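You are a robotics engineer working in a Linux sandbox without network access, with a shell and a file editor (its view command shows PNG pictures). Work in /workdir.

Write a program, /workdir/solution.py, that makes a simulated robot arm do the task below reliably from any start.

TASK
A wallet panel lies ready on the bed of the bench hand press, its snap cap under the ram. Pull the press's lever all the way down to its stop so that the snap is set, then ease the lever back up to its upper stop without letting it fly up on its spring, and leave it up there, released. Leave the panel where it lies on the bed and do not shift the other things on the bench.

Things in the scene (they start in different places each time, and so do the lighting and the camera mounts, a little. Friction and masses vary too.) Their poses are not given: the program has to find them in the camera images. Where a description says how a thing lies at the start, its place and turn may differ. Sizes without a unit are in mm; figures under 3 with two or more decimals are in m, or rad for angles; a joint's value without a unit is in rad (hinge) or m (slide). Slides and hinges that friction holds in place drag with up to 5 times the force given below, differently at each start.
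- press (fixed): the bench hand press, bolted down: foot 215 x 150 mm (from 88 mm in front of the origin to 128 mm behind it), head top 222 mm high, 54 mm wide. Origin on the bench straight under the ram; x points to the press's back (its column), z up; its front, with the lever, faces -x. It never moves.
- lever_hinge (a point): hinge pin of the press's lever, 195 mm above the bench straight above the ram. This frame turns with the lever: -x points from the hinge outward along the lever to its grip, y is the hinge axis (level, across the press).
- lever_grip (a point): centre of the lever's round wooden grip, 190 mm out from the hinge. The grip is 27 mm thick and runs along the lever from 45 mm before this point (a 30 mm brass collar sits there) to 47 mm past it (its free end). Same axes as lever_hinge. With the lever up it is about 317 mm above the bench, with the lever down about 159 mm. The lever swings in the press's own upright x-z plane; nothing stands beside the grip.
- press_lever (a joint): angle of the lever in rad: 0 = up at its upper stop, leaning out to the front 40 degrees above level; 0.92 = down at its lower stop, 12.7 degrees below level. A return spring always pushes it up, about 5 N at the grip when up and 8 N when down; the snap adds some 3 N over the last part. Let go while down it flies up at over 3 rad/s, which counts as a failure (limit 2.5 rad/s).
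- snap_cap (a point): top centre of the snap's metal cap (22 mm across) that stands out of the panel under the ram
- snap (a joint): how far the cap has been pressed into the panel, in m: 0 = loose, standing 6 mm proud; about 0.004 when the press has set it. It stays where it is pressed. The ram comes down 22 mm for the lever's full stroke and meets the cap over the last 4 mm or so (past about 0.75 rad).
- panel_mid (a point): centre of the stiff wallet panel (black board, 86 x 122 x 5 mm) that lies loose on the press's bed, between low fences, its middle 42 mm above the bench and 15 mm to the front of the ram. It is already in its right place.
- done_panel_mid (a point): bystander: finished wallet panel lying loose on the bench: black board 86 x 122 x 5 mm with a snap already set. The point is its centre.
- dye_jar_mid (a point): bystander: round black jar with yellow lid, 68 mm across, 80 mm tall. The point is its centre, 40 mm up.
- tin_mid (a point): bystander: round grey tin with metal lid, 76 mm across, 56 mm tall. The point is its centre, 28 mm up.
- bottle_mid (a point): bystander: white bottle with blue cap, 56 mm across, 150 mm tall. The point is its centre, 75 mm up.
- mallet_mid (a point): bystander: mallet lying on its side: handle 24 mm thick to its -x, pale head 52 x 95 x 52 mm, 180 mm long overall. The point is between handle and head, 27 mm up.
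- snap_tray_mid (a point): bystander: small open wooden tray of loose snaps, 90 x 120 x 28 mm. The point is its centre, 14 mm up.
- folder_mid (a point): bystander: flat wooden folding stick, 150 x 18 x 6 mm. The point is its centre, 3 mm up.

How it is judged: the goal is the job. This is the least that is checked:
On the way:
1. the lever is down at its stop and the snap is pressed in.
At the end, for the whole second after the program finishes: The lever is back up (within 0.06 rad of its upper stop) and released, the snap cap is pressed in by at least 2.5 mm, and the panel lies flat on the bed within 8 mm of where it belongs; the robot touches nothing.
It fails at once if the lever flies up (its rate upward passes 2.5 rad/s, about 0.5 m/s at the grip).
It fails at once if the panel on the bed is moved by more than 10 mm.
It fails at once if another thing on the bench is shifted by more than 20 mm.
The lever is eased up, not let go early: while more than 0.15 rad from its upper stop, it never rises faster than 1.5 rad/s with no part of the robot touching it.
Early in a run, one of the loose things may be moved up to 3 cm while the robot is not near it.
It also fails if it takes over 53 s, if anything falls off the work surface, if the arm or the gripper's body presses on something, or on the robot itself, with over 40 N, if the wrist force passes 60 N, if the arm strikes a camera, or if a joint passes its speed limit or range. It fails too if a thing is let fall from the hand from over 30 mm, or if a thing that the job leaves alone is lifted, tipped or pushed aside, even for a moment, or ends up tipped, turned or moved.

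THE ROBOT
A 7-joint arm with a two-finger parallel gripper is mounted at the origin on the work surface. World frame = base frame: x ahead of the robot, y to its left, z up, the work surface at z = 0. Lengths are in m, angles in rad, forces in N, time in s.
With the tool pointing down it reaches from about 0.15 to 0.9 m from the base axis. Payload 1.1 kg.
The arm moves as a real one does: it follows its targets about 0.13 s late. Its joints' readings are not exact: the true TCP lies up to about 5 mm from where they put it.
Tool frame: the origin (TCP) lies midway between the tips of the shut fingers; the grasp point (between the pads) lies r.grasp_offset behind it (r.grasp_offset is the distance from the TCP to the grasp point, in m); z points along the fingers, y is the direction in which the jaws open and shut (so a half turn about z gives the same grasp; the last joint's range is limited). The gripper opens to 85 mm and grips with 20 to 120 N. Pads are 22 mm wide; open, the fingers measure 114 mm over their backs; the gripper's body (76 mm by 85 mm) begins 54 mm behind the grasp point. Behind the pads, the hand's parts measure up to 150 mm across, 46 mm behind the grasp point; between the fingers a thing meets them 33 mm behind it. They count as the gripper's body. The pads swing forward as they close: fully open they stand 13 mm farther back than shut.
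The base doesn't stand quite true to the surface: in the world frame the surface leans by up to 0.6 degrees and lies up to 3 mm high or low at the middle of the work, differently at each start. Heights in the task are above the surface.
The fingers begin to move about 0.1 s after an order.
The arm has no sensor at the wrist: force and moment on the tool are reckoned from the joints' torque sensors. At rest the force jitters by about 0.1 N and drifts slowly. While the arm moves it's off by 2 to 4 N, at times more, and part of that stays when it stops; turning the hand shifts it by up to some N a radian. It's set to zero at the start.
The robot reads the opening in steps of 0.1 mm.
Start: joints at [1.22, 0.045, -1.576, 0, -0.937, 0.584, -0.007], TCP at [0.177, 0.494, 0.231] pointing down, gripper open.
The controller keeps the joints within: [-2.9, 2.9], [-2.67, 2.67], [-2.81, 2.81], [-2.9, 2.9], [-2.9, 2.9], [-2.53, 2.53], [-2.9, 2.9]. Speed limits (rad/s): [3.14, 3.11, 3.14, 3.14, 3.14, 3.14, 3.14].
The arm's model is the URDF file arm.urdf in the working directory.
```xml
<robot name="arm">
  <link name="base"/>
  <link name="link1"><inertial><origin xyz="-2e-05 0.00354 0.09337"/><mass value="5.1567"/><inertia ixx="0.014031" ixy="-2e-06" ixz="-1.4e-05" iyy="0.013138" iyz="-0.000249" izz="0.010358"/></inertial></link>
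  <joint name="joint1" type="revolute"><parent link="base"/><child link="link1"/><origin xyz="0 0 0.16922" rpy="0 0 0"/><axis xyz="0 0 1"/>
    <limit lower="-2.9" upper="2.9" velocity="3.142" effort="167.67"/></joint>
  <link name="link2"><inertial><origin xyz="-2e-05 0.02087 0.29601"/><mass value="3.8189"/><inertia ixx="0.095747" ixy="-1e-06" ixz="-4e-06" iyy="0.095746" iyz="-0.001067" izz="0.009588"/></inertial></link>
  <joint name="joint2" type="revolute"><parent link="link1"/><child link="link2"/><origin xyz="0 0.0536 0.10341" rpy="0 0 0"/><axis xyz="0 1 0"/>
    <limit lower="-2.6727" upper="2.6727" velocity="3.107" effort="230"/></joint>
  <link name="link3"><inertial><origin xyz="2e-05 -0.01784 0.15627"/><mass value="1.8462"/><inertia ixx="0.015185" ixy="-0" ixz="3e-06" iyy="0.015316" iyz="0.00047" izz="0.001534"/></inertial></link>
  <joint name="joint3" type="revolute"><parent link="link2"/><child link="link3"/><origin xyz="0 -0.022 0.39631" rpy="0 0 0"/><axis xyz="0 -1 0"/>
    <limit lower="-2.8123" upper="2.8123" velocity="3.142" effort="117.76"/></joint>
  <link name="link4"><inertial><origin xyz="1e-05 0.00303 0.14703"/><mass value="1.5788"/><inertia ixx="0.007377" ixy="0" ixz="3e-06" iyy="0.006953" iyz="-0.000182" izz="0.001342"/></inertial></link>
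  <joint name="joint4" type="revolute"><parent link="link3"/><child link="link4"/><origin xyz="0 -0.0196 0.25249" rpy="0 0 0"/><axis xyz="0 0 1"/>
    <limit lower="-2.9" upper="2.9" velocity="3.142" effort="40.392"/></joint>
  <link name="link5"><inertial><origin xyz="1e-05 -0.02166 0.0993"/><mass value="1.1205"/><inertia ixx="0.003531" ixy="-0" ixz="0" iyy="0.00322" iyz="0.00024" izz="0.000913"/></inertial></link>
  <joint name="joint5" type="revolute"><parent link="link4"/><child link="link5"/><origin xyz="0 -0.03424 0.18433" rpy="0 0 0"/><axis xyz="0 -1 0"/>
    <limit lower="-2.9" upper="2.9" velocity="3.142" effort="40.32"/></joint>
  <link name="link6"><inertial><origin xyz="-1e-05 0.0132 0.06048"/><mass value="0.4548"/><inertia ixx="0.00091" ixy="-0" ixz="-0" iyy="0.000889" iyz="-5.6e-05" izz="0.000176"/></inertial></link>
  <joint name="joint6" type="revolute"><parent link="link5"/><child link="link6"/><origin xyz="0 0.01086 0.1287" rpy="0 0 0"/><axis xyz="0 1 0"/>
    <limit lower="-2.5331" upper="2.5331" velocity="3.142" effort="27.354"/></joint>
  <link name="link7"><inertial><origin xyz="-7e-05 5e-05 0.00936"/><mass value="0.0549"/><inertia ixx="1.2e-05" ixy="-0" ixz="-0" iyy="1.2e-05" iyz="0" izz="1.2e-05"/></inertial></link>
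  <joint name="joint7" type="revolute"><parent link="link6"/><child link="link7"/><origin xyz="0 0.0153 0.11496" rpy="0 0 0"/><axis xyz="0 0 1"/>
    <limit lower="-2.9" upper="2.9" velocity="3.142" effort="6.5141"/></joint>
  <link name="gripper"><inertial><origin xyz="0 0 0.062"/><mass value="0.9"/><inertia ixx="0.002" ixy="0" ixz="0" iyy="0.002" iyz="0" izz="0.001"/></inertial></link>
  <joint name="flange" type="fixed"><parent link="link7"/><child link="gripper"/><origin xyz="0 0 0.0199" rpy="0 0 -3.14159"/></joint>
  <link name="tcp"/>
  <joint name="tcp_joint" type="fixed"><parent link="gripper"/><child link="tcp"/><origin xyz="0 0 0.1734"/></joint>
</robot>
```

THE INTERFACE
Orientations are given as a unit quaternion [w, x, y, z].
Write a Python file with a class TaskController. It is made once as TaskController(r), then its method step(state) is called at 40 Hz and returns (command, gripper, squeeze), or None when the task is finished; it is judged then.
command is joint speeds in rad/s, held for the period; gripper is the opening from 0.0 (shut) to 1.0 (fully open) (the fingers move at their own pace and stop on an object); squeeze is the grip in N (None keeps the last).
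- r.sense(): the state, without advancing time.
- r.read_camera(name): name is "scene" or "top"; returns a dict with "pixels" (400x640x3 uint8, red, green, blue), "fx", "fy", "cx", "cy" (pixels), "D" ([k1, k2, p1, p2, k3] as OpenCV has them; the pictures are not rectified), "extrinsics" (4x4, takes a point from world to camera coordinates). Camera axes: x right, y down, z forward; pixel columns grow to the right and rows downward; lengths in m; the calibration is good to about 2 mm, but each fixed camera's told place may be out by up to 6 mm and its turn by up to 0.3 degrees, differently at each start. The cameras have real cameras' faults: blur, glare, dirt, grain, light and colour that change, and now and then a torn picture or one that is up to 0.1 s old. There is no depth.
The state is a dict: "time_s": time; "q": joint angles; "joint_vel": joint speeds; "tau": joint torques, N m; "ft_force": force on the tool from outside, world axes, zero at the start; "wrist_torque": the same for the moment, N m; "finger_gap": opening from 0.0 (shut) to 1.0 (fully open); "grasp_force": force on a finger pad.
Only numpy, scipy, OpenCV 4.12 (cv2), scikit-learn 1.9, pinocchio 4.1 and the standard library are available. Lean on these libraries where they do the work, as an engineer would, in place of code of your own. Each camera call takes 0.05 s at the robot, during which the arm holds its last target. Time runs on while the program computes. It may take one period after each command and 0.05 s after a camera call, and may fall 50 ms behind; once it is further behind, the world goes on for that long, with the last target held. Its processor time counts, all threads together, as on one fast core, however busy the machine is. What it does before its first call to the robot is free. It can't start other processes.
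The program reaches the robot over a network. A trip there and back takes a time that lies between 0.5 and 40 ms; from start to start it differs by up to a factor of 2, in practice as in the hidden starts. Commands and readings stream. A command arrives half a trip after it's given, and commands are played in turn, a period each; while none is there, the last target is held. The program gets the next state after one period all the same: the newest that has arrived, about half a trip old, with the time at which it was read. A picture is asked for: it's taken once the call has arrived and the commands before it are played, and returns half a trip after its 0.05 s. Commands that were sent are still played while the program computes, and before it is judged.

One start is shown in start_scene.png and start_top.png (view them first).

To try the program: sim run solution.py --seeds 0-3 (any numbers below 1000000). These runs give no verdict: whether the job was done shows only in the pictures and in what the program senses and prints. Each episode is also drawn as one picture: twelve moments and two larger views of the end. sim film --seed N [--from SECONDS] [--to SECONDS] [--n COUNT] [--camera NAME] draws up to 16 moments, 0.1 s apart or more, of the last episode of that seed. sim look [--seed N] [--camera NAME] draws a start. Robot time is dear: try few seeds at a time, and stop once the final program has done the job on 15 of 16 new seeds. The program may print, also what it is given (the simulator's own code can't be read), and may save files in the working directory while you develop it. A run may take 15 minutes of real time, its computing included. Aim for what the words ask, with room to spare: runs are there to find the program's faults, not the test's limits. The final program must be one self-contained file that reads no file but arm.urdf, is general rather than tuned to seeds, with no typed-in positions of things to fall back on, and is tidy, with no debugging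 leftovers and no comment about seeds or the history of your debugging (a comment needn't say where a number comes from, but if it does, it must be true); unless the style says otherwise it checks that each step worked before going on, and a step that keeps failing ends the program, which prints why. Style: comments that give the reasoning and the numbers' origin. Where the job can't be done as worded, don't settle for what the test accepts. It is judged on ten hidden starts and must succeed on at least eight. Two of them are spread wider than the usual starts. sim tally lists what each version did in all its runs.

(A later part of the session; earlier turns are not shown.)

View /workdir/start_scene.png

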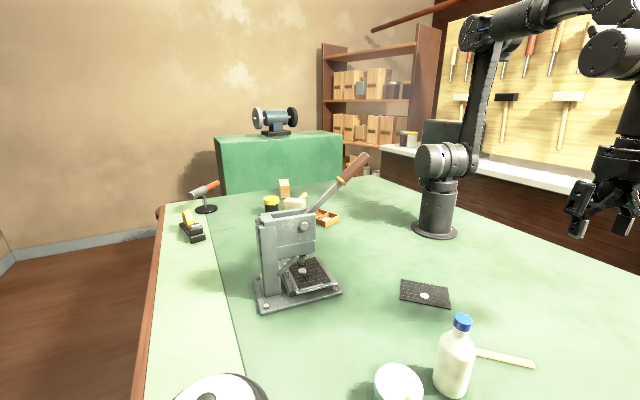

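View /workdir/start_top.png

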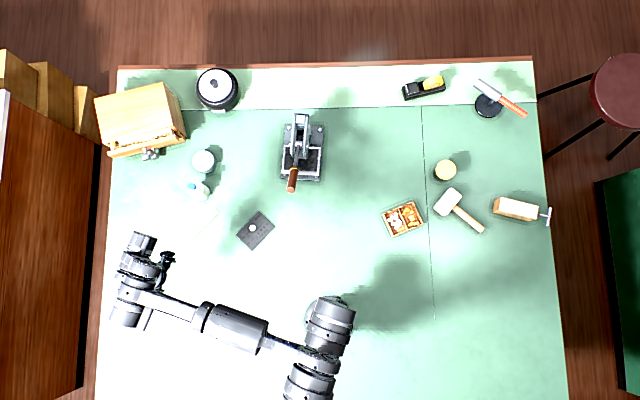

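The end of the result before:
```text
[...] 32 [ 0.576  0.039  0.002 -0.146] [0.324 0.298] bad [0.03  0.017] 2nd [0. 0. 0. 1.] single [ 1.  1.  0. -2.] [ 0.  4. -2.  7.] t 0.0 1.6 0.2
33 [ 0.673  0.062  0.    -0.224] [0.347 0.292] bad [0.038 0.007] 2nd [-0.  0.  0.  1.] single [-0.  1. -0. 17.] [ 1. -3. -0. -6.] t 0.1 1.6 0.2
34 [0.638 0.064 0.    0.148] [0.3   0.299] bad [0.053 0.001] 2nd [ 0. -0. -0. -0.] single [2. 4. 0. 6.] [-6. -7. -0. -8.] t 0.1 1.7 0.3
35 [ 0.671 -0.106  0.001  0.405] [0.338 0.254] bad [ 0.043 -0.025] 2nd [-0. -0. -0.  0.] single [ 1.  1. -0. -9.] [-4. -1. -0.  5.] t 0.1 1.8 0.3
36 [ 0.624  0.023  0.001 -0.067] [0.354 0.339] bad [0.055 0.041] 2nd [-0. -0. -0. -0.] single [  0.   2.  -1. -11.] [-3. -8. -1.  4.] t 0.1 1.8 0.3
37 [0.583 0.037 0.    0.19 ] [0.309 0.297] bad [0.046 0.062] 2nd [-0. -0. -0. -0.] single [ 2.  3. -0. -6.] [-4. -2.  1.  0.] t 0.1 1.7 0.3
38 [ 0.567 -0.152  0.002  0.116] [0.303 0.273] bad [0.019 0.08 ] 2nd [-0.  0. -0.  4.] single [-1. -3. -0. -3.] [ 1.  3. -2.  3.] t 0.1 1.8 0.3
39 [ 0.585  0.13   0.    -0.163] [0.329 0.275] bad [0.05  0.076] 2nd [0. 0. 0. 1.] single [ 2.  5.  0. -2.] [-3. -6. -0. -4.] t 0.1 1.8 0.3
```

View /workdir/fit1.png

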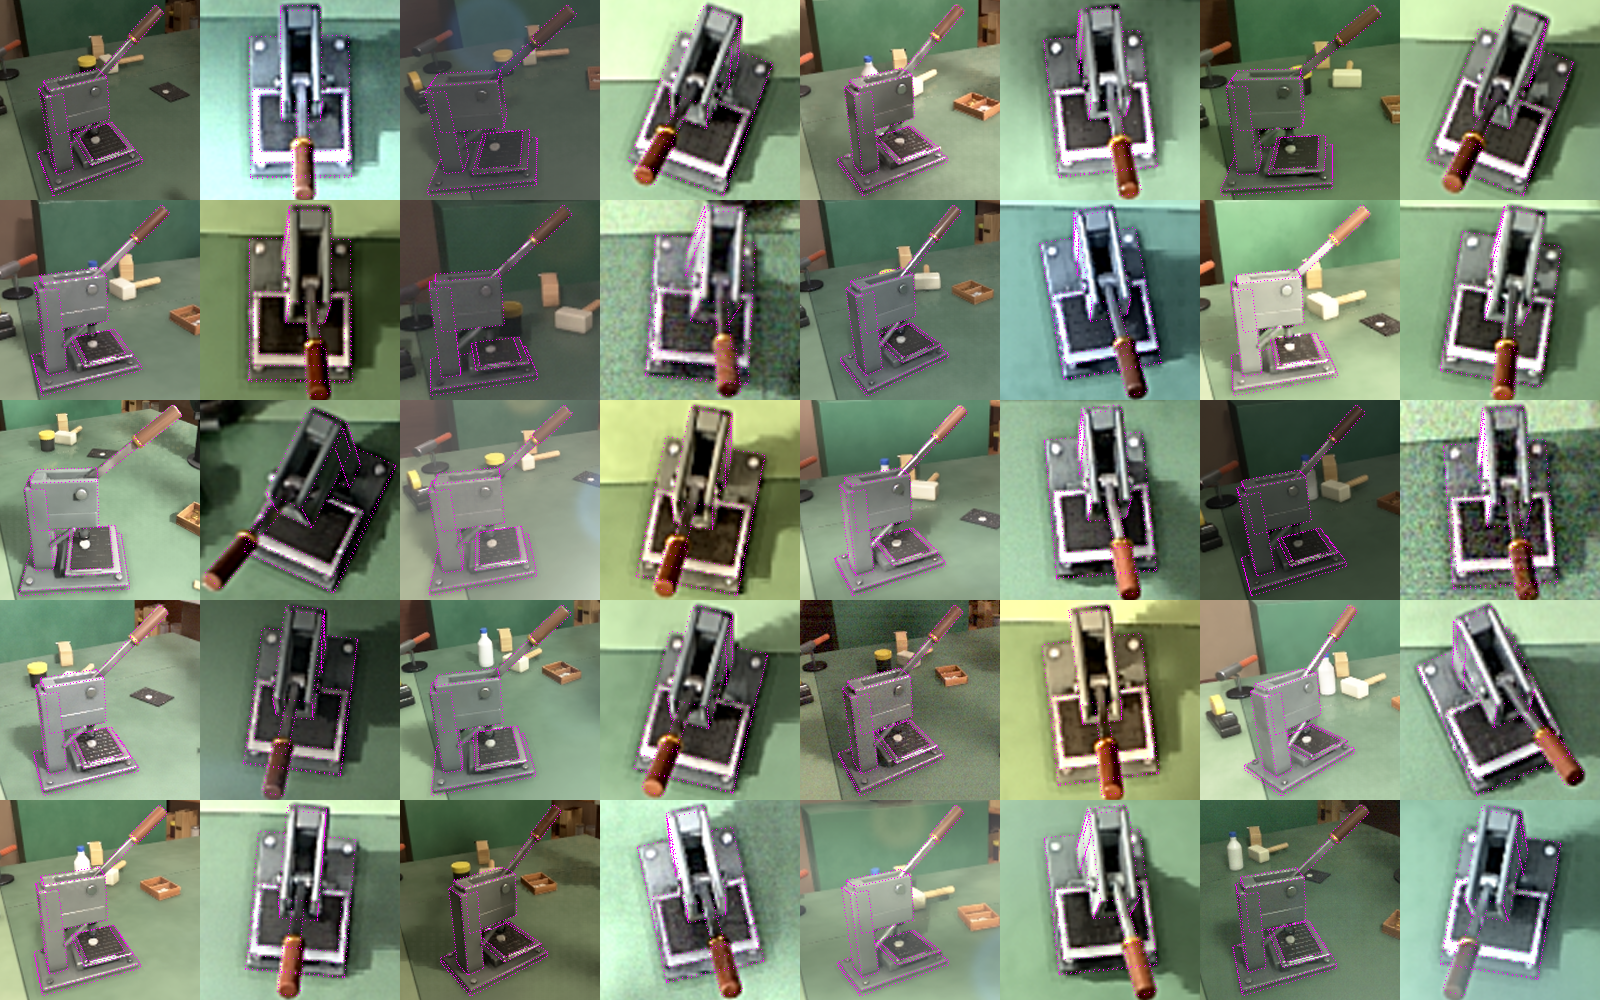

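```bash
cd /workdir; cat > ctl.py <<'E'


def lever_angle(view, pose, slip):
    """The lever's angle in the side view, and how strongly its outline shows there."""
    angles = np.arange(-0.1, STROKE + 0.1, 0.005)
    scores = []
    for angle in angles:
        points, normals, bins = view.outline(pose, 0.005, angle, body=False)
        scores.append(view.profiles(view.project(place(points, pose), slip), normals, bins, np.zeros(1)).mean())
    scores = gaussian_filter1d(scores, 1.0)
    return angles[scores.argmax()], scores.max()


# ------------------------------------------------------------------ the arm
PERIOD = 1 / 40
MAX_JOINT_SPEED = 2.0       # about two thirds of the joints' limits
FULL_OPENING = 0.085


class Arm:
    """Kinematics of the grasp point."""

    def __init__(self, grasp_offset, posture):
        self.model = pin.buildModelFromUrdf("arm.urdf")
        self.data = self.model.createData()
        self.frame = self.model.getFrameId("tcp")
        tcp = self.model.frames[self.frame]
        tcp.placement = tcp.placement * pin.SE3(np.eye(3), np.array([0.0, 0.0, -grasp_offset]))
        self.posture = posture.copy()

    def pose(self, q):
        pin.framesForwardKinematics(self.model, self.data, q)
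        return self.data.oMf[self.frame].copy()

    def solve(self, goal, q):
        """Joints near `q` that reach `goal`; the spare freedom drifts toward the starting posture."""
        drift = 0.01 * (self.posture - q)
        for _ in range(3):
            now = self.pose(q)
            error = np.r_[goal.translation - now.translation, pin.log3(goal.rotation @ now.rotation.T)]
            J = pin.computeFrameJacobian(self.model, self.data, q, self.frame, pin.LOCAL_WORLD_ALIGNED)
            q = q + drift + J.T @ np.linalg.solve(J @ J.T + 1e-5 * np.eye(6), error - J @ drift)
            drift = np.zeros(7)
        return q.clip(self.model.lowerPositionLimit + 0.05, self.model.upperPositionLimit - 0.05)


def ease(seconds):
    """Shares of a move from 0 to 1, one per period, with a smooth start and end."""
    n = max(1, round(seconds / PERIOD))
    return 0.5 - 0.5 * np.cos(np.pi * np.arange(1, n + 1) / n)


# ------------------------------------------------------------------ the job
HAND_SKEW = np.radians(14.0)
STAND_OFF = 0.08
TRAVEL_HEIGHT = 0.45
SQUEEZE = 60.0
YIELD_RATE = 0.0003
FORCE_DOUBT = 2.0
STOP_FORCE = 30.0


class StepFailed(Exception):
    pass


class TaskController:
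    def __init__(self, r):
        cv2.setNumThreads(1)
        self.r = r
        self.state = r.sense()
        self.target = np.array(self.state["q"], float)
        self.arm = Arm(r.grasp_offset, self.target)
        self.opening, self.squeeze = 1.0, 20.0
        self.tare = np.zeros(3)
        self.angle = 0.0
        self.give = np.zeros(3)
        self.job = self.run()

    def step(self, state):
        self.state = state
        speeds = next(self.job, None)
        return None if speeds is None else (speeds, self.opening, self.squeeze)

    def toward(self, goal):
        speeds = (self.arm.solve(goal, self.target) - self.target) / PERIOD
        speeds /= max(1.0, np.abs(speeds).max() / MAX_JOINT_SPEED)
        self.target = self.target + speeds * PERIOD
        return speeds

    def wait(self, seconds):
        for _ in ease(seconds):
            yield np.zeros(7)

    def move(self, goal, speed):
        start = self.arm.pose(self.target)
        shift, turn = goal.translation - start.translation, pin.log3(goal.rotation @ start.rotation.T)
        for s in ease(max(0.6, np.linalg.norm(shift) / speed, np.linalg.norm(turn) / 0.7)):
            yield self.toward(pin.SE3(pin.exp3(s * turn) @ start.rotation, start.translation + s * shift))

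    def axes(self):
        return lever_axes(self.angle) @ turn_z(self.press[3]).T

    def load(self):
        return self.axes() @ (self.state["ft_force"] - self.tare)

    def hand_pose(self, back=0.0):
        out, across, down = self.axes()
        fingers = np.cos(HAND_SKEW) * down - np.sin(HAND_SKEW) * out
        grip = place(HINGE, self.press) + self.give + GRIP_OUT * out
        return pin.SE3(np.c_[np.cross(-across, fingers), -across, fingers], grip - back * fingers)

    def follow(self, angle):
        load = self.load()[:2]
        self.give += YIELD_RATE * PERIOD * (load - load.clip(-FORCE_DOUBT, FORCE_DOUBT)) @ self.axes()[:2]
        self.angle = angle
        return self.toward(self.hand_pose())

    def hold(self, seconds):
        for _ in ease(seconds):
            yield self.follow(self.angle)

    def look(self, name):
        return View([self.r.read_camera(name) for _ in range(5)])

    def find(self):
        views = [self.look(n) for n in ("scene", "top")]
        self.press, self.slips, sc = max((refine_press(views, p) for p in search_press(views)), key=lambda f: f[2].sum())
        print(self.press, sc, lever_angle(views[0], self.press, self.slips[0]))

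    def see(self):
        print('seen', self.angle, lever_angle(self.look("scene"), self.press, self.slips[0]))

    def run(self):
        self.find()
        yield from self.wait(0.1)
        for goal in (self.arm.pose(self.target), self.hand_pose(STAND_OFF)):
            goal.translation[2] = TRAVEL_HEIGHT
            yield from self.move(goal, 0.22)
        yield from self.move(self.hand_pose(STAND_OFF), 0.1)
        yield from self.move(self.hand_pose(), 0.06)
        yield from self.wait(0.5)
        self.tare = np.array(self.state["ft_force"])
        self.opening = 0.62
        yield from self.hold(0.5)
        for self.opening in np.linspace(0.62, 0.25, 100):
            yield self.follow(0.0)
        self.opening = 0.0
        yield from self.hold(0.7)
        self.squeeze = SQUEEZE
        yield from self.hold(0.7)
        for s in ease(4.5):
            yield self.follow(0.74 * s)
        while self.angle < 1.02 and -self.load()[2] < STOP_FORCE:
            yield self.follow(self.angle + 0.04 * PERIOD)
        yield from self.hold(0.6)
        self.see()
        a = self.angle
        for s in ease(5):
            yield self.follow(a + (0.02 - a) * s)
        yield from self.hold(0.5)
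        self.see()
        self.squeeze = 20.0
        for self.opening in np.linspace(0.25, 0.5, 40):
            yield np.zeros(7)
        self.opening = 1.0
        yield from self.wait(0.6)
        yield from self.move(self.hand_pose(STAND_OFF + .04), 0.08)
        yield from self.wait(0.3)
        self.see()
E
cat > log.py <<'E'

_T=TaskController
class TaskController(_T):
    def look(s,name):
        f=[s.r.read_camera(name) for _ in range(5)]
        if name=='scene': s.__dict__.setdefault('F',[]).append(f)
        return View(f)
    def step(s,st):
        o=_T.step(s,st)
        L=s.__dict__.setdefault('L',[])
        if getattr(s,'press',None) is not None:
            L.append(np.r_[st['time_s'],s.angle,s.load(),s.give,st['finger_gap'],st['grasp_force'],s.axes()@(s.arm.pose(np.array(st['q'])).translation-s.arm.pose(s.target).translation),s.axes()@st['wrist_torque']])
        if o is None:
            import pickle
            n='/workdir/logs/%.4f_%.4f.pk'%tuple(s.press[:2]);pickle.dump((np.array(L),s.F,s.press,s.slips),open(n,'wb'));print(n)
        return o
E
mkdir -p logs; cat vis.py ctl.py > solution.py; cat solution.py log.py > dev.py
cat > kin.py <<'E'
from solution import *
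np.set_printoptions(precision=2,suppress=True,linewidth=200)
q0=np.array([1.22,.045,-1.576,0,-.937,.584,-.007])
class R:
    grasp_offset=.0187
    def sense(s):return dict(q=q0,ft_force=np.zeros(3))
for x,y,w in itertools.product((.5,.78),(-.3,0,.3),(-.6,.6)):
    c=TaskController(R());c.press=np.array([x,y,0,w]);c.find=c.see=lambda:0
    Q=[];V=[]
    while (o:=c.step(dict(q=c.target,ft_force=np.zeros(3)))):Q.append(c.target);V.append(o[0])
    print(x,y,w,np.min(Q,0),np.max(Q,0),'%.2f'%np.abs(V).max())
print(c.arm.pose(q0))
E
python3 kin.py
```

```text
0.5 -0.3 -0.6 [-0.55 -0.65 -2.44 -0.13 -1.26 -0.07 -0.06] [ 1.22  0.26 -0.98  0.13 -0.85  1.23  0.24] 1.03
0.5 -0.3 0.6 [-1.24 -0.32 -1.76 -0.44 -1.28  0.51 -2.01] [ 1.22  0.21 -1.07  0.56 -0.79  1.01 -0.01] 0.84
0.5 0 -0.6 [-0.09 -0.48 -2.37 -0.6  -1.19  0.32 -0.01] [ 1.22  0.05 -1.18  0.28 -0.89  1.1   1.69] 0.86
0.5 0 0.6 [-0.89 -0.54 -2.4  -0.29 -1.23  0.36 -1.68] [ 1.22  0.05 -1.18  0.6  -0.74  1.07 -0.01] 0.73
0.5 0.3 -0.6 [ 0.42  0.02 -1.75 -0.56 -1.05  0.49 -0.01] [ 1.23  0.23 -1.09  0.44 -0.87  1.07  2.01] 0.71
0.5 0.3 0.6 [ 0.38 -0.67 -2.46 -0.04 -1.14 -0.   -0.3 ] [ 1.22  0.26 -0.98  0.16 -0.8   1.23 -0.01] 0.71
0.78 -0.3 -0.6 [-0.39 -0.09 -1.88 -0.38 -1.14  0.03 -0.08] [ 1.22  1.03 -0.04  0.16 -0.24  2.25  0.67] 0.92
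0.78 -0.3 0.6 [-0.84 -0.13 -1.58 -0.47 -1.16  0.56 -1.63] [ 1.22  0.99 -0.12  0.6  -0.33  1.92 -0.01] 0.71
0.78 0 -0.6 [-0.05  0.02 -1.8  -0.62 -1.07  0.2  -0.01] [ 1.22  0.76 -0.38  0.33 -0.7   1.67  1.37] 0.75
0.78 0 0.6 [-0.45 -0.01 -1.82 -0.34 -1.11  0.31 -1.37] [ 1.22  0.77 -0.37  0.62 -0.63  1.65 -0.01] 0.71
0.78 0.3 -0.6 [ 0.31  0.02 -1.58 -0.6  -1.03  0.48 -0.01] [ 1.22  0.98 -0.12  0.47 -0.34  1.93  1.63] 0.78
0.78 0.3 0.6 [ 0.16  0.02 -1.89 -0.16 -1.04  0.1  -0.69] [ 1.22  1.04 -0.04  0.39 -0.24  2.25 -0.01] 1.17
  R =
    0.337066     0.941481 -0.000139983
    0.941481    -0.337066 -0.000382539
-0.000407336 -2.85032e-06           -1
  p = 0.176697 0.494277 0.249659
```

```bash
cd /workdir; sim run dev.py --seeds 0-1 | tee run.log; python3 -c "import matplotlib; print(matplotlib.__version__)"; cat > tab.py <<'E'
import pickle,sys,numpy as np
L=pickle.load(open(sys.argv[1],'rb'))[0]
i=np.argmax(L[:,8]<.95)
for r in L[i-30::int(sys.argv[2])]:print('%.2f a%.3f F %5.1f %5.1f %5.1f give %5.1f %5.1f %5.1f gap %.1f gf %.0f err %5.1f %5.1f %5.1f M %.2f %.2f %.2f'%tuple(r*[1,1,1,1,1,1e3,1e3,1e3,85,1,1e3,1e3,1e3,1,1,1]))
E
python3 tab.py $(grep -o '/workdir/logs.*' run.log|head -1) 8
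```

```text
seed 0: ran (34.83 s, 2.33 s of it while the program computed)
  peaks (forces smoothed over 0.04 s; joint_speed as a share of its limit): {'wrist_N': 32.52, 'joint_speed': 0.26}
  printed:
    [ 0.65728047  0.00786705  0.00169651 -0.42762106] [0.31053464 0.26949344] (np.float64(-0.01499999999999993), np.float64(0.3700050464123349))
    seen 0.9490000000000002 (np.float64(0.9050000000000008), np.float64(0.27604132491984634))
    seen 0.020000000000000018 (np.float64(0.015000000000000097), np.float64(0.25190197224594))
    seen 0.020000000000000018 (np.float64(-0.01499999999999993), np.float64(0.37403507184781204))
    /workdir/logs/0.6573_0.0079.pk
seed 1: ran (34.7 s, 2.42 s of it while the program computed)
  peaks (forces smoothed over 0.04 s; joint_speed as a share of its limit): {'wrist_N': 36.18, 'joint_speed': 0.22}
  printed:
    [ 0.66611737  0.12217769 -0.00116876  0.41980109] [0.36367126 0.30160556] (np.float64(8.326672684688674e-17), np.float64(0.4282889943281037))
    seen 0.9420000000000002 (np.float64(0.935000000000001), np.float64(0.29615262417270494))
    seen 0.020000000000000018 (np.float64(0.04500000000000012), np.float64(0.2937829957251662))
    seen 0.020000000000000018 (np.float64(8.326672684688674e-17), np.float64(0.4335081096222915))
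    /workdir/logs/0.6661_0.1222.pk
seed 0 drawn, picture: /workdir/pics/film_42_0.png
seed 1 drawn, picture: /workdir/pics/film_42_1.png
2 run
8.19 a0.000 F  -7.5  -5.4  -2.5 give   0.0   0.0   0.0 gap 85.0 gf 0 err   1.5   0.1  -5.7 M 0.77 -1.66 0.65
8.39 a0.000 F  -6.5  -6.3  -2.6 give   0.0   0.0   0.0 gap 85.0 gf 0 err   0.3   0.1  -1.0 M 0.88 -1.48 0.65
8.59 a0.000 F  -6.6  -6.0  -2.8 give   0.0   0.0   0.0 gap 85.0 gf 0 err   0.1   0.1  -0.8 M 0.86 -1.49 0.64
8.79 a0.000 F   0.0   0.0   0.0 give   0.0   0.0   0.0 gap 85.0 gf 0 err   0.1   0.1  -0.8 M 0.86 -1.50 0.64
8.99 a0.000 F   0.2  -0.1  -0.0 give   0.0   0.0   0.0 gap 74.0 gf 0 err   0.2   0.0  -0.6 M 0.87 -1.50 0.64
9.19 a0.000 F   0.2  -0.4  -0.0 give   0.0   0.0   0.0 gap 52.8 gf 0 err   0.3  -0.1  -0.3 M 0.90 -1.49 0.65
9.39 a0.000 F   0.2   0.0   0.1 give   0.0   0.0   0.0 gap 52.8 gf 0 err   0.4  -0.1  -0.2 M 0.86 -1.50 0.64
9.59 a0.000 F  -0.0  -0.2   0.1 give   0.0   0.0   0.0 gap 50.6 gf 0 err   0.5  -0.2   0.0 M 0.89 -1.50 0.65
9.79 a0.000 F  -0.1  -0.4   0.2 give   0.0   0.0   0.0 gap 48.0 gf 0 err   0.6  -0.3   0.2 M 0.94 -1.53 0.66
9.99 a0.000 F   0.1  -0.9  -0.2 give   0.0   0.0   0.0 gap 45.5 gf 0 err   0.8  -0.1  -0.7 M 0.98 -1.52 0.68
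10.19 a0.000 F   0.1  -0.3  -0.3 give   0.0   0.0   0.0 gap 42.9 gf 0 err   0.9   0.0  -1.1 M 0.92 -1.52 0.67
10.39 a0.000 F  -0.1  -0.4   0.1 give   0.0   0.0   0.0 gap 40.4 gf 0 err   0.5   0.1  -0.8 M 0.92 -1.51 0.66
10.59 a0.000 F   0.1  -0.2  -0.2 give   0.0   0.0   0.0 gap 37.9 gf 0 err   0.3   0.1  -0.6 M 0.89 -1.50 0.65
10.79 a0.000 F   0.1  -0.3  -0.1 give   0.0   0.0   0.0 gap 35.3 gf 0 err   0.2   0.1  -0.6 M 0.89 -1.50 0.64
10.99 a0.000 F  -0.4  -5.5  -2.3 give  -0.0  -0.1   0.0 gap 32.9 gf 3 err   0.3  -0.5  -0.7 M 1.83 -1.69 0.93
11.19 a0.000 F  -0.3 -10.3  -3.1 give  -0.2  -0.4   0.0 gap 30.4 gf 5 err   0.3  -1.3  -0.8 M 2.70 -1.72 1.13
11.39 a0.000 F  -0.3 -13.3  -2.8 give  -0.5  -1.0   0.0 gap 27.9 gf 7 err   0.3  -1.9  -0.6 M 3.19 -1.70 1.24
11.59 a0.000 F   0.7 -10.2  -2.8 give  -0.7  -1.6   0.0 gap 26.4 gf 20 err   0.3  -1.9  -0.6 M 2.72 -1.55 1.17
11.79 a0.000 F   0.6  -7.7  -2.5 give  -0.9  -1.9   0.0 gap 26.4 gf 20 err   0.3  -1.5  -0.6 M 2.28 -1.47 1.09
11.99 a0.000 F   1.7  -5.9  -3.1 give  -1.0  -2.2   0.0 gap 26.4 gf 20 err   0.3  -1.2  -0.6 M 1.99 -1.38 1.04
12.19 a0.000 F   2.0  -4.9  -3.0 give  -1.1  -2.4   0.0 gap 26.4 gf 20 err   0.3  -1.1  -0.6 M 1.80 -1.31 1.01
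12.39 a0.000 F   2.5  -3.9  -3.1 give  -1.1  -2.5   0.0 gap 26.4 gf 20 err   0.3  -0.9  -0.5 M 1.64 -1.22 0.97
12.59 a0.000 F   3.1  -2.8  -2.9 give  -1.2  -2.5   0.0 gap 25.3 gf 68 err   0.3  -0.9  -0.5 M 1.48 -1.18 0.99
12.79 a0.000 F   3.0  -2.4  -3.2 give  -1.3  -2.6   0.1 gap 25.3 gf 68 err   0.2  -0.8  -0.4 M 1.41 -1.18 0.98
12.99 a0.000 F   3.1  -2.5  -3.5 give  -1.3  -2.6   0.1 gap 25.3 gf 68 err   0.1  -0.8  -0.4 M 1.41 -1.20 0.99
13.19 a0.000 F   2.9  -2.2  -3.3 give  -1.4  -2.6   0.2 gap 25.3 gf 68 err   0.1  -0.8  -0.4 M 1.38 -1.21 0.98
13.39 a0.005 F   3.9  -2.5  -3.5 give  -1.4  -2.6   0.2 gap 25.3 gf 68 err   0.0  -0.8  -1.2 M 1.45 -1.04 0.97
13.59 a0.016 F   4.4  -5.8  -3.4 give  -1.6  -2.6   0.3 gap 25.3 gf 68 err  -0.2  -0.6  -3.3 M 2.08 -0.93 1.14
13.79 a0.035 F   3.0  -2.4  -4.0 give  -1.7  -2.7   0.4 gap 25.3 gf 68 err  -0.3  -0.5  -4.5 M 1.58 -1.19 1.09
13.99 a0.060 F   3.2  -1.2  -4.3 give  -1.8  -2.7   0.4 gap 25.3 gf 68 err  -0.4  -0.5  -5.3 M 1.42 -1.14 1.00
14.19 a0.091 F   2.2  -1.6  -4.9 give  -1.8  -2.7   0.4 gap 25.3 gf 68 err  -0.5  -0.5  -6.2 M 1.45 -1.32 1.04
14.39 a0.127 F   1.7  -1.8  -4.9 give  -1.8  -2.7   0.4 gap 25.3 gf 68 err  -0.6  -0.4  -7.0 M 1.56 -1.34 1.08
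14.59 a0.168 F   1.2  -1.9  -4.5 give  -1.8  -2.7   0.4 gap 25.3 gf 68 err  -0.7  -0.3  -7.8 M 1.63 -1.37 1.10
14.79 a0.214 F   0.9  -1.1  -5.2 give  -1.8  -2.7   0.4 gap 25.3 gf 68 err  -0.7  -0.3  -8.4 M 1.48 -1.42 1.09
14.99 a0.262 F   1.6  -0.9  -5.8 give  -1.8  -2.7   0.4 gap 25.3 gf 68 err  -0.8  -0.2  -8.8 M 1.49 -1.26 1.07
15.19 a0.312 F   1.7  -1.1  -6.9 give  -1.8  -2.7   0.4 gap 25.3 gf 68 err  -0.8  -0.1  -9.2 M 1.52 -1.24 1.06
15.39 a0.364 F   1.2  -1.3  -6.1 give  -1.8  -2.7   0.4 gap 25.3 gf 68 err  -0.9   0.0  -9.3 M 1.59 -1.24 1.10
15.59 a0.415 F   0.4  -0.9  -6.8 give  -1.8  -2.7   0.4 gap 25.3 gf 68 err  -0.9   0.1  -9.3 M 1.52 -1.36 1.13
15.79 a0.466 F   1.1   0.7  -6.4 give  -1.8  -2.7   0.4 gap 25.3 gf 69 err  -0.9   0.2  -9.2 M 1.35 -1.11 1.04
15.99 a0.515 F   2.1   0.6  -7.4 give  -1.8  -2.7   0.4 gap 25.3 gf 69 err  -0.8   0.4  -8.9 M 1.32 -0.97 0.99
16.19 a0.561 F   0.7   0.5  -7.7 give  -1.8  -2.7   0.4 gap 25.3 gf 69 err  -0.8   0.5  -8.4 M 1.39 -1.11 1.10
16.39 a0.603 F   2.2   0.0  -8.4 give  -1.8  -2.6   0.4 gap 25.3 gf 69 err  -0.7   0.6  -7.8 M 1.44 -0.88 1.04
16.59 a0.641 F   1.5   1.3  -8.3 give  -1.8  -2.6   0.4 gap 25.3 gf 69 err  -0.7   0.7  -7.1 M 1.24 -0.95 1.02
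16.79 a0.673 F   1.8   1.3  -7.5 give  -1.8  -2.6   0.4 gap 25.3 gf 69 err  -0.6   0.8  -6.2 M 1.31 -0.81 1.03
16.99 a0.700 F   1.0   0.8  -9.0 give  -1.8  -2.6   0.4 gap 25.3 gf 69 err  -0.5   0.9  -5.3 M 1.36 -0.98 1.07
17.19 a0.720 F   2.0   1.9  -9.4 give  -1.8  -2.6   0.4 gap 25.3 gf 69 err  -0.5   0.9  -4.3 M 1.18 -0.78 0.99
17.39 a0.733 F   1.3   1.0  -9.3 give  -1.8  -2.6   0.4 gap 25.3 gf 69 err  -0.4   1.0  -3.2 M 1.33 -0.84 1.09
17.59 a0.739 F   2.3   0.6  -8.1 give  -1.9  -2.6   0.4 gap 25.3 gf 69 err  -0.4   1.0  -2.2 M 1.50 -0.63 1.10
17.79 a0.745 F   3.1   0.8  -8.4 give  -1.9  -2.6   0.4 gap 25.3 gf 69 err  -0.4   1.0  -2.2 M 1.41 -0.53 1.02
17.99 a0.753 F   2.6   1.5  -9.1 give  -1.9  -2.6   0.4 gap 25.3 gf 69 err  -0.4   1.1  -2.4 M 1.29 -0.63 1.02
18.19 a0.761 F   2.4   1.7  -9.1 give  -2.0  -2.6   0.4 gap 25.3 gf 69 err  -0.4   1.1  -2.5 M 1.24 -0.65 1.01
18.39 a0.769 F   1.9   1.1  -9.3 give  -2.0  -2.6   0.4 gap 25.3 gf 69 err  -0.4   1.1  -2.4 M 1.33 -0.73 1.05
18.59 a0.777 F   3.0   1.1 -13.1 give  -2.0  -2.6   0.4 gap 25.3 gf 69 err  -0.5   1.1  -2.7 M 1.30 -0.67 1.04
18.79 a0.785 F   3.5   1.4 -12.4 give  -2.1  -2.5   0.4 gap 25.3 gf 69 err  -0.5   1.2  -2.8 M 1.27 -0.52 0.98
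18.99 a0.793 F   2.6   1.0 -12.3 give  -2.1  -2.5   0.4 gap 25.3 gf 69 err  -0.6   1.2  -2.8 M 1.35 -0.64 1.05
19.19 a0.801 F   3.1   1.8 -12.4 give  -2.2  -2.5   0.4 gap 25.3 gf 69 err  -0.6   1.2  -2.8 M 1.26 -0.56 1.00
19.39 a0.809 F   3.3   1.7 -12.3 give  -2.2  -2.5   0.4 gap 25.3 gf 69 err  -0.6   1.2  -2.8 M 1.30 -0.51 0.98
19.59 a0.817 F   2.8   2.8 -12.7 give  -2.3  -2.4   0.4 gap 25.3 gf 69 err  -0.7   1.2  -2.8 M 1.07 -0.60 0.93
19.79 a0.825 F   3.0   2.5 -13.4 give  -2.3  -2.4   0.4 gap 25.3 gf 69 err  -0.7   1.2  -2.8 M 1.10 -0.60 0.92
19.99 a0.833 F   2.7   2.6 -13.7 give  -2.3  -2.3   0.4 gap 25.3 gf 69 err  -0.7   1.2  -2.8 M 1.06 -0.61 0.92
20.19 a0.841 F   2.9   2.8 -13.7 give  -2.4  -2.3   0.4 gap 25.3 gf 69 err  -0.8   1.2  -2.8 M 1.01 -0.55 0.90
20.39 a0.849 F   2.6   1.9 -13.6 give  -2.4  -2.2   0.4 gap 25.3 gf 69 err  -0.8   1.2  -2.8 M 1.14 -0.61 0.95
20.59 a0.857 F   1.9   2.5 -13.0 give  -2.4  -2.2   0.4 gap 25.3 gf 69 err  -0.8   1.2  -2.7 M 1.10 -0.64 0.93
20.79 a0.865 F   2.3   2.6 -13.3 give  -2.4  -2.2   0.4 gap 25.3 gf 69 err  -0.8   1.2  -2.7 M 1.05 -0.60 0.92
20.99 a0.873 F   2.9   2.2 -13.5 give  -2.4  -2.1   0.4 gap 25.3 gf 69 err  -0.8   1.2  -2.7 M 1.11 -0.52 0.91
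21.19 a0.881 F   2.9   2.3 -13.9 give  -2.5  -2.1   0.4 gap 25.3 gf 69 err  -0.8   1.2  -2.7 M 1.11 -0.50 0.89
21.39 a0.889 F   3.1   2.4 -14.6 give  -2.5  -2.0   0.3 gap 25.3 gf 69 err  -0.9   1.2  -2.6 M 1.06 -0.51 0.88
21.59 a0.897 F   3.0   2.7 -13.2 give  -2.6  -2.0   0.3 gap 25.3 gf 69 err  -0.9   1.2  -2.6 M 1.05 -0.45 0.87
21.79 a0.905 F   3.0   3.4 -13.4 give  -2.6  -1.9   0.3 gap 25.3 gf 69 err  -1.0   1.2  -2.6 M 0.94 -0.44 0.83
21.99 a0.913 F   3.0   2.7 -13.8 give  -2.7  -1.8   0.3 gap 25.3 gf 69 err  -1.0   1.2  -2.6 M 1.04 -0.42 0.82
22.19 a0.921 F   2.9   2.6 -13.6 give  -2.7  -1.8   0.3 gap 25.3 gf 69 err  -1.0   1.2  -2.6 M 1.07 -0.43 0.85
22.39 a0.929 F   3.0   2.6 -13.8 give  -2.7  -1.7   0.3 gap 25.3 gf 69 err  -1.0   1.1  -2.5 M 1.03 -0.39 0.81
22.59 a0.937 F   2.7   2.4 -14.0 give  -2.8  -1.6   0.3 gap 25.3 gf 69 err  -1.1   1.1  -2.5 M 1.10 -0.44 0.85
22.79 a0.945 F   6.1   1.7 -21.8 give  -2.8  -1.6   0.2 gap 25.4 gf 70 err  -1.2   1.2  -2.8 M 1.20 -0.15 0.85
22.99 a0.949 F  10.9  -0.6 -35.2 give  -3.2  -1.4   0.1 gap 25.4 gf 72 err  -1.6   1.2  -3.5 M 1.59 0.24 0.93
23.19 a0.949 F   9.0  -1.5 -33.9 give  -3.6  -1.2   0.0 gap 25.4 gf 71 err  -2.1   1.2  -3.5 M 1.75 0.06 0.97
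23.39 a0.949 F   7.4  -1.4 -31.9 give  -3.9  -1.1  -0.1 gap 25.4 gf 71 err  -2.4   1.2  -3.5 M 1.75 -0.17 0.99
23.96 a0.948 F   5.6  -1.3 -30.7 give  -4.2  -1.0  -0.1 gap 25.4 gf 71 err  -2.6   1.2  -3.4 M 1.77 -0.38 1.01
24.16 a0.941 F   5.8  -1.6 -30.9 give  -4.4  -0.9  -0.2 gap 25.4 gf 71 err  -2.8   1.2  -2.0 M 1.71 -0.39 1.16
24.36 a0.926 F  -6.5  -3.3 -13.1 give  -4.4  -1.0  -0.2 gap 25.4 gf 69 err  -2.7   1.3   0.6 M 2.04 -1.86 1.61
24.56 a0.905 F  -5.9  -0.8  -9.3 give  -4.1  -1.1  -0.1 gap 25.3 gf 69 err  -2.5   1.3   2.1 M 1.69 -1.65 1.47
24.76 a0.877 F  -5.4  -1.3  -8.4 give  -3.9  -1.2  -0.1 gap 25.3 gf 69 err  -2.4   1.2   2.3 M 1.81 -1.57 1.44
24.96 a0.842 F  -6.6  -1.4  -7.8 give  -3.7  -1.3  -0.0 gap 25.3 gf 69 err  -2.2   1.1   2.9 M 1.85 -1.76 1.44
25.16 a0.802 F  -6.9  -1.2  -7.3 give  -3.4  -1.4   0.0 gap 25.3 gf 69 err  -2.1   1.0   3.8 M 1.78 -1.81 1.44
25.36 a0.758 F  -6.2  -0.9  -7.0 give  -3.2  -1.5   0.0 gap 25.3 gf 69 err  -2.0   0.8   4.7 M 1.74 -1.81 1.42
25.56 a0.708 F  -5.4  -1.8  -7.8 give  -3.0  -1.6   0.0 gap 25.3 gf 69 err  -1.8   0.7   5.4 M 1.81 -1.85 1.47
25.76 a0.655 F  -5.4  -1.5  -8.4 give  -2.8  -1.7   0.0 gap 25.3 gf 69 err  -1.7   0.5   6.1 M 1.69 -1.96 1.44
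25.96 a0.600 F  -5.6  -2.3  -7.5 give  -2.6  -1.8   0.0 gap 25.3 gf 69 err  -1.6   0.4   6.6 M 1.79 -2.06 1.52
26.16 a0.543 F  -5.3  -2.9  -6.0 give  -2.5  -1.9  -0.0 gap 25.3 gf 68 err  -1.5   0.2   6.9 M 1.88 -2.00 1.53
26.36 a0.485 F  -4.2  -2.9  -5.3 give  -2.4  -1.9  -0.0 gap 25.3 gf 68 err  -1.4   0.1   7.2 M 1.89 -1.88 1.50
26.56 a0.426 F  -3.6  -2.4  -5.5 give  -2.3  -2.0  -0.1 gap 25.3 gf 68 err  -1.3   0.0   7.2 M 1.83 -1.91 1.47
26.76 a0.369 F  -4.2  -3.2  -4.9 give  -2.3  -2.1  -0.1 gap 25.3 gf 68 err  -1.2  -0.0   7.2 M 1.85 -2.04 1.51
26.96 a0.314 F  -2.5  -2.7  -4.4 give  -2.2  -2.2  -0.1 gap 25.3 gf 68 err  -1.1  -0.1   7.0 M 1.79 -1.82 1.41
27.16 a0.261 F  -3.3  -2.6  -4.8 give  -2.2  -2.3  -0.1 gap 25.3 gf 68 err  -0.9  -0.2   6.7 M 1.69 -2.06 1.41
27.36 a0.211 F  -3.2  -3.5  -3.9 give  -2.1  -2.4  -0.2 gap 25.3 gf 68 err  -0.8  -0.2   6.2 M 1.86 -2.07 1.47
27.56 a0.167 F  -1.5  -3.2  -4.3 give  -2.1  -2.4  -0.2 gap 25.3 gf 68 err  -0.7  -0.3   5.7 M 1.75 -1.84 1.34
27.76 a0.127 F  -1.9  -3.9  -3.1 give  -2.2  -2.5  -0.2 gap 25.3 gf 68 err  -0.6  -0.3   5.0 M 1.94 -1.91 1.40
27.96 a0.092 F  -0.9  -4.0  -3.1 give  -2.2  -2.6  -0.2 gap 25.3 gf 68 err  -0.5  -0.2   4.2 M 1.90 -1.78 1.33
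28.16 a0.064 F  -1.5  -3.2  -3.2 give  -2.2  -2.7  -0.2 gap 25.3 gf 68 err  -0.4  -0.2   3.3 M 1.76 -1.91 1.31
28.36 a0.043 F  -1.6  -3.2  -3.8 give  -2.3  -2.7  -0.2 gap 25.3 gf 68 err  -0.4  -0.2   2.3 M 1.76 -1.96 1.31
28.56 a0.028 F  -2.2  -3.5  -3.6 give  -2.3  -2.8  -0.2 gap 25.3 gf 68 err  -0.3  -0.1   1.3 M 1.77 -2.10 1.32
28.76 a0.021 F  -2.0  -1.9  -3.7 give  -2.3  -2.8  -0.2 gap 25.3 gf 68 err  -0.3  -0.1   0.3 M 1.52 -2.07 1.22
28.96 a0.020 F  -3.1  -1.6  -3.2 give  -2.3  -2.8  -0.2 gap 25.3 gf 68 err  -0.2  -0.1  -0.5 M 1.55 -2.22 1.18
29.16 a0.020 F  -4.6  -1.2  -3.5 give  -2.2  -2.9  -0.3 gap 25.3 gf 68 err  -0.1  -0.1  -0.6 M 1.46 -2.48 1.18
29.36 a0.020 F  -4.5  -1.9  -3.3 give  -2.1  -2.9  -0.4 gap 25.3 gf 68 err   0.0  -0.1  -0.7 M 1.55 -2.46 1.21
29.94 a0.020 F  -4.5  -2.3  -3.0 give  -2.1  -2.9  -0.4 gap 25.3 gf 68 err   0.1  -0.1  -0.8 M 1.63 -2.44 1.24
30.14 a0.020 F  -4.2  -2.2  -3.2 give  -2.1  -2.9  -0.4 gap 26.6 gf 13 err   0.0  -0.1  -0.9 M 1.49 -2.42 1.04
30.34 a0.020 F  -1.0   1.2   0.8 give  -2.1  -2.9  -0.4 gap 30.8 gf 0 err   1.1   1.0  -0.5 M 0.72 -1.63 0.64
30.54 a0.020 F  -1.2   1.1   0.7 give  -2.1  -2.9  -0.4 gap 35.2 gf 0 err   0.7   1.2  -0.8 M 0.73 -1.66 0.64
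30.74 a0.020 F  -0.7   1.1   0.7 give  -2.1  -2.9  -0.4 gap 39.6 gf 0 err   0.5   1.4  -1.0 M 0.70 -1.61 0.63
30.94 a0.020 F  -0.5   0.6   0.4 give  -2.1  -2.9  -0.4 gap 50.7 gf 0 err   0.4   1.3  -0.6 M 0.76 -1.58 0.64
31.14 a0.020 F  -0.8   0.9   0.3 give  -2.1  -2.9  -0.4 gap 78.8 gf 0 err   0.4   1.2  -0.2 M 0.73 -1.61 0.64
31.34 a0.020 F  -0.8   0.8   0.2 give  -2.1  -2.9  -0.4 gap 85.0 gf 0 err   0.4   1.1  -0.1 M 0.73 -1.64 0.64
31.54 a0.020 F  -0.8   0.9   0.1 give  -2.1  -2.9  -0.4 gap 85.0 gf 0 err  -0.5   1.0   4.9 M 0.73 -1.63 0.63
31.74 a0.020 F  -0.4   0.5   0.8 give  -2.1  -2.9  -0.4 gap 85.0 gf 0 err  -0.8   0.6  12.0 M 0.82 -1.55 0.65
31.94 a0.020 F  -1.6   0.8   1.1 give  -2.1  -2.9  -0.4 gap 85.0 gf 0 err  -2.9   0.4  15.5 M 0.76 -1.72 0.67
32.14 a0.020 F  -0.5   0.0   1.0 give  -2.1  -2.9  -0.4 gap 85.0 gf 0 err  -4.4  -0.3  17.6 M 0.90 -1.55 0.67
32.34 a0.020 F  -0.3   0.8   1.6 give  -2.1  -2.9  -0.4 gap 85.0 gf 0 err  -4.3  -0.6  16.5 M 0.78 -1.45 0.61
32.54 a0.020 F  -1.1  -0.2   1.0 give  -2.1  -2.9  -0.4 gap 85.0 gf 0 err  -3.3  -0.6  12.4 M 0.95 -1.65 0.71
32.74 a0.020 F   0.0   1.2   0.5 give  -2.1  -2.9  -0.4 gap 85.0 gf 0 err  -1.7  -0.3   6.2 M 0.73 -1.47 0.59
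32.94 a0.020 F   0.8  -0.3   1.3 give  -2.1  -2.9  -0.4 gap 85.0 gf 0 err  -0.1  -0.1   0.2 M 0.97 -1.32 0.61
33.14 a0.020 F   0.7   0.1   1.1 give  -2.1  -2.9  -0.4 gap 85.0 gf 0 err   0.3  -0.1  -0.3 M 0.90 -1.33 0.61
Traceback (most recent call last):
  File "<string>", line 1, in <module>
    import matplotlib; print(matplotlib.__version__)
    ^^^^^^^^^^^^^^^^^
ModuleNotFoundError: No module named 'matplotlib'
```

View /workdir/pics/film_42_1.png

```bash
cd /workdir; cat > plot.py <<'E'
import pickle,sys
from solution import *
rows=[]
for f in sys.argv[1:]:
    L,F,p,sl=pickle.load(open(f,'rb'))
    im=np.full((260,800,3),255,np.uint8)
    X=lambda t:(t-8)*22; Y=lambda v:190-v*4
    for v in range(-10,50,10):cv2.line(im,(0,Y(v)),(800,Y(v)),(210,210,210));cv2.putText(im,str(v),(0,Y(v)),0,.35,(0,0,0))
    for v,c in((L[:,2],(0,0,255)),(L[:,3],(0,160,0)),(-L[:,4],(255,0,0)),(L[:,1]*40,(0,0,0)),(L[:,8]*42.5,(200,0,200))):
        cv2.polylines(im,[np.c_[X(L[:,0]),Y(v)].astype(np.int32)],False,c)
    T=[im]
    for fr in (F[0],F[-1]):
        c=View(fr).project(place(np.array([0,0,.0485]),p),sl[0]);a=np.median([x['pixels'] for x in fr],0).astype(np.uint8)[...,::-1].copy()
        T.append(cv2.warpAffine(a,np.c_[np.eye(2)*5,[100,120]-5*c],(300,260),flags=cv2.INTER_CUBIC))
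    rows.append(np.hstack(T))
cv2.imwrite('plot.png',np.vstack(rows))
E
python3 plot.py logs/*
```

View /workdir/plot.png

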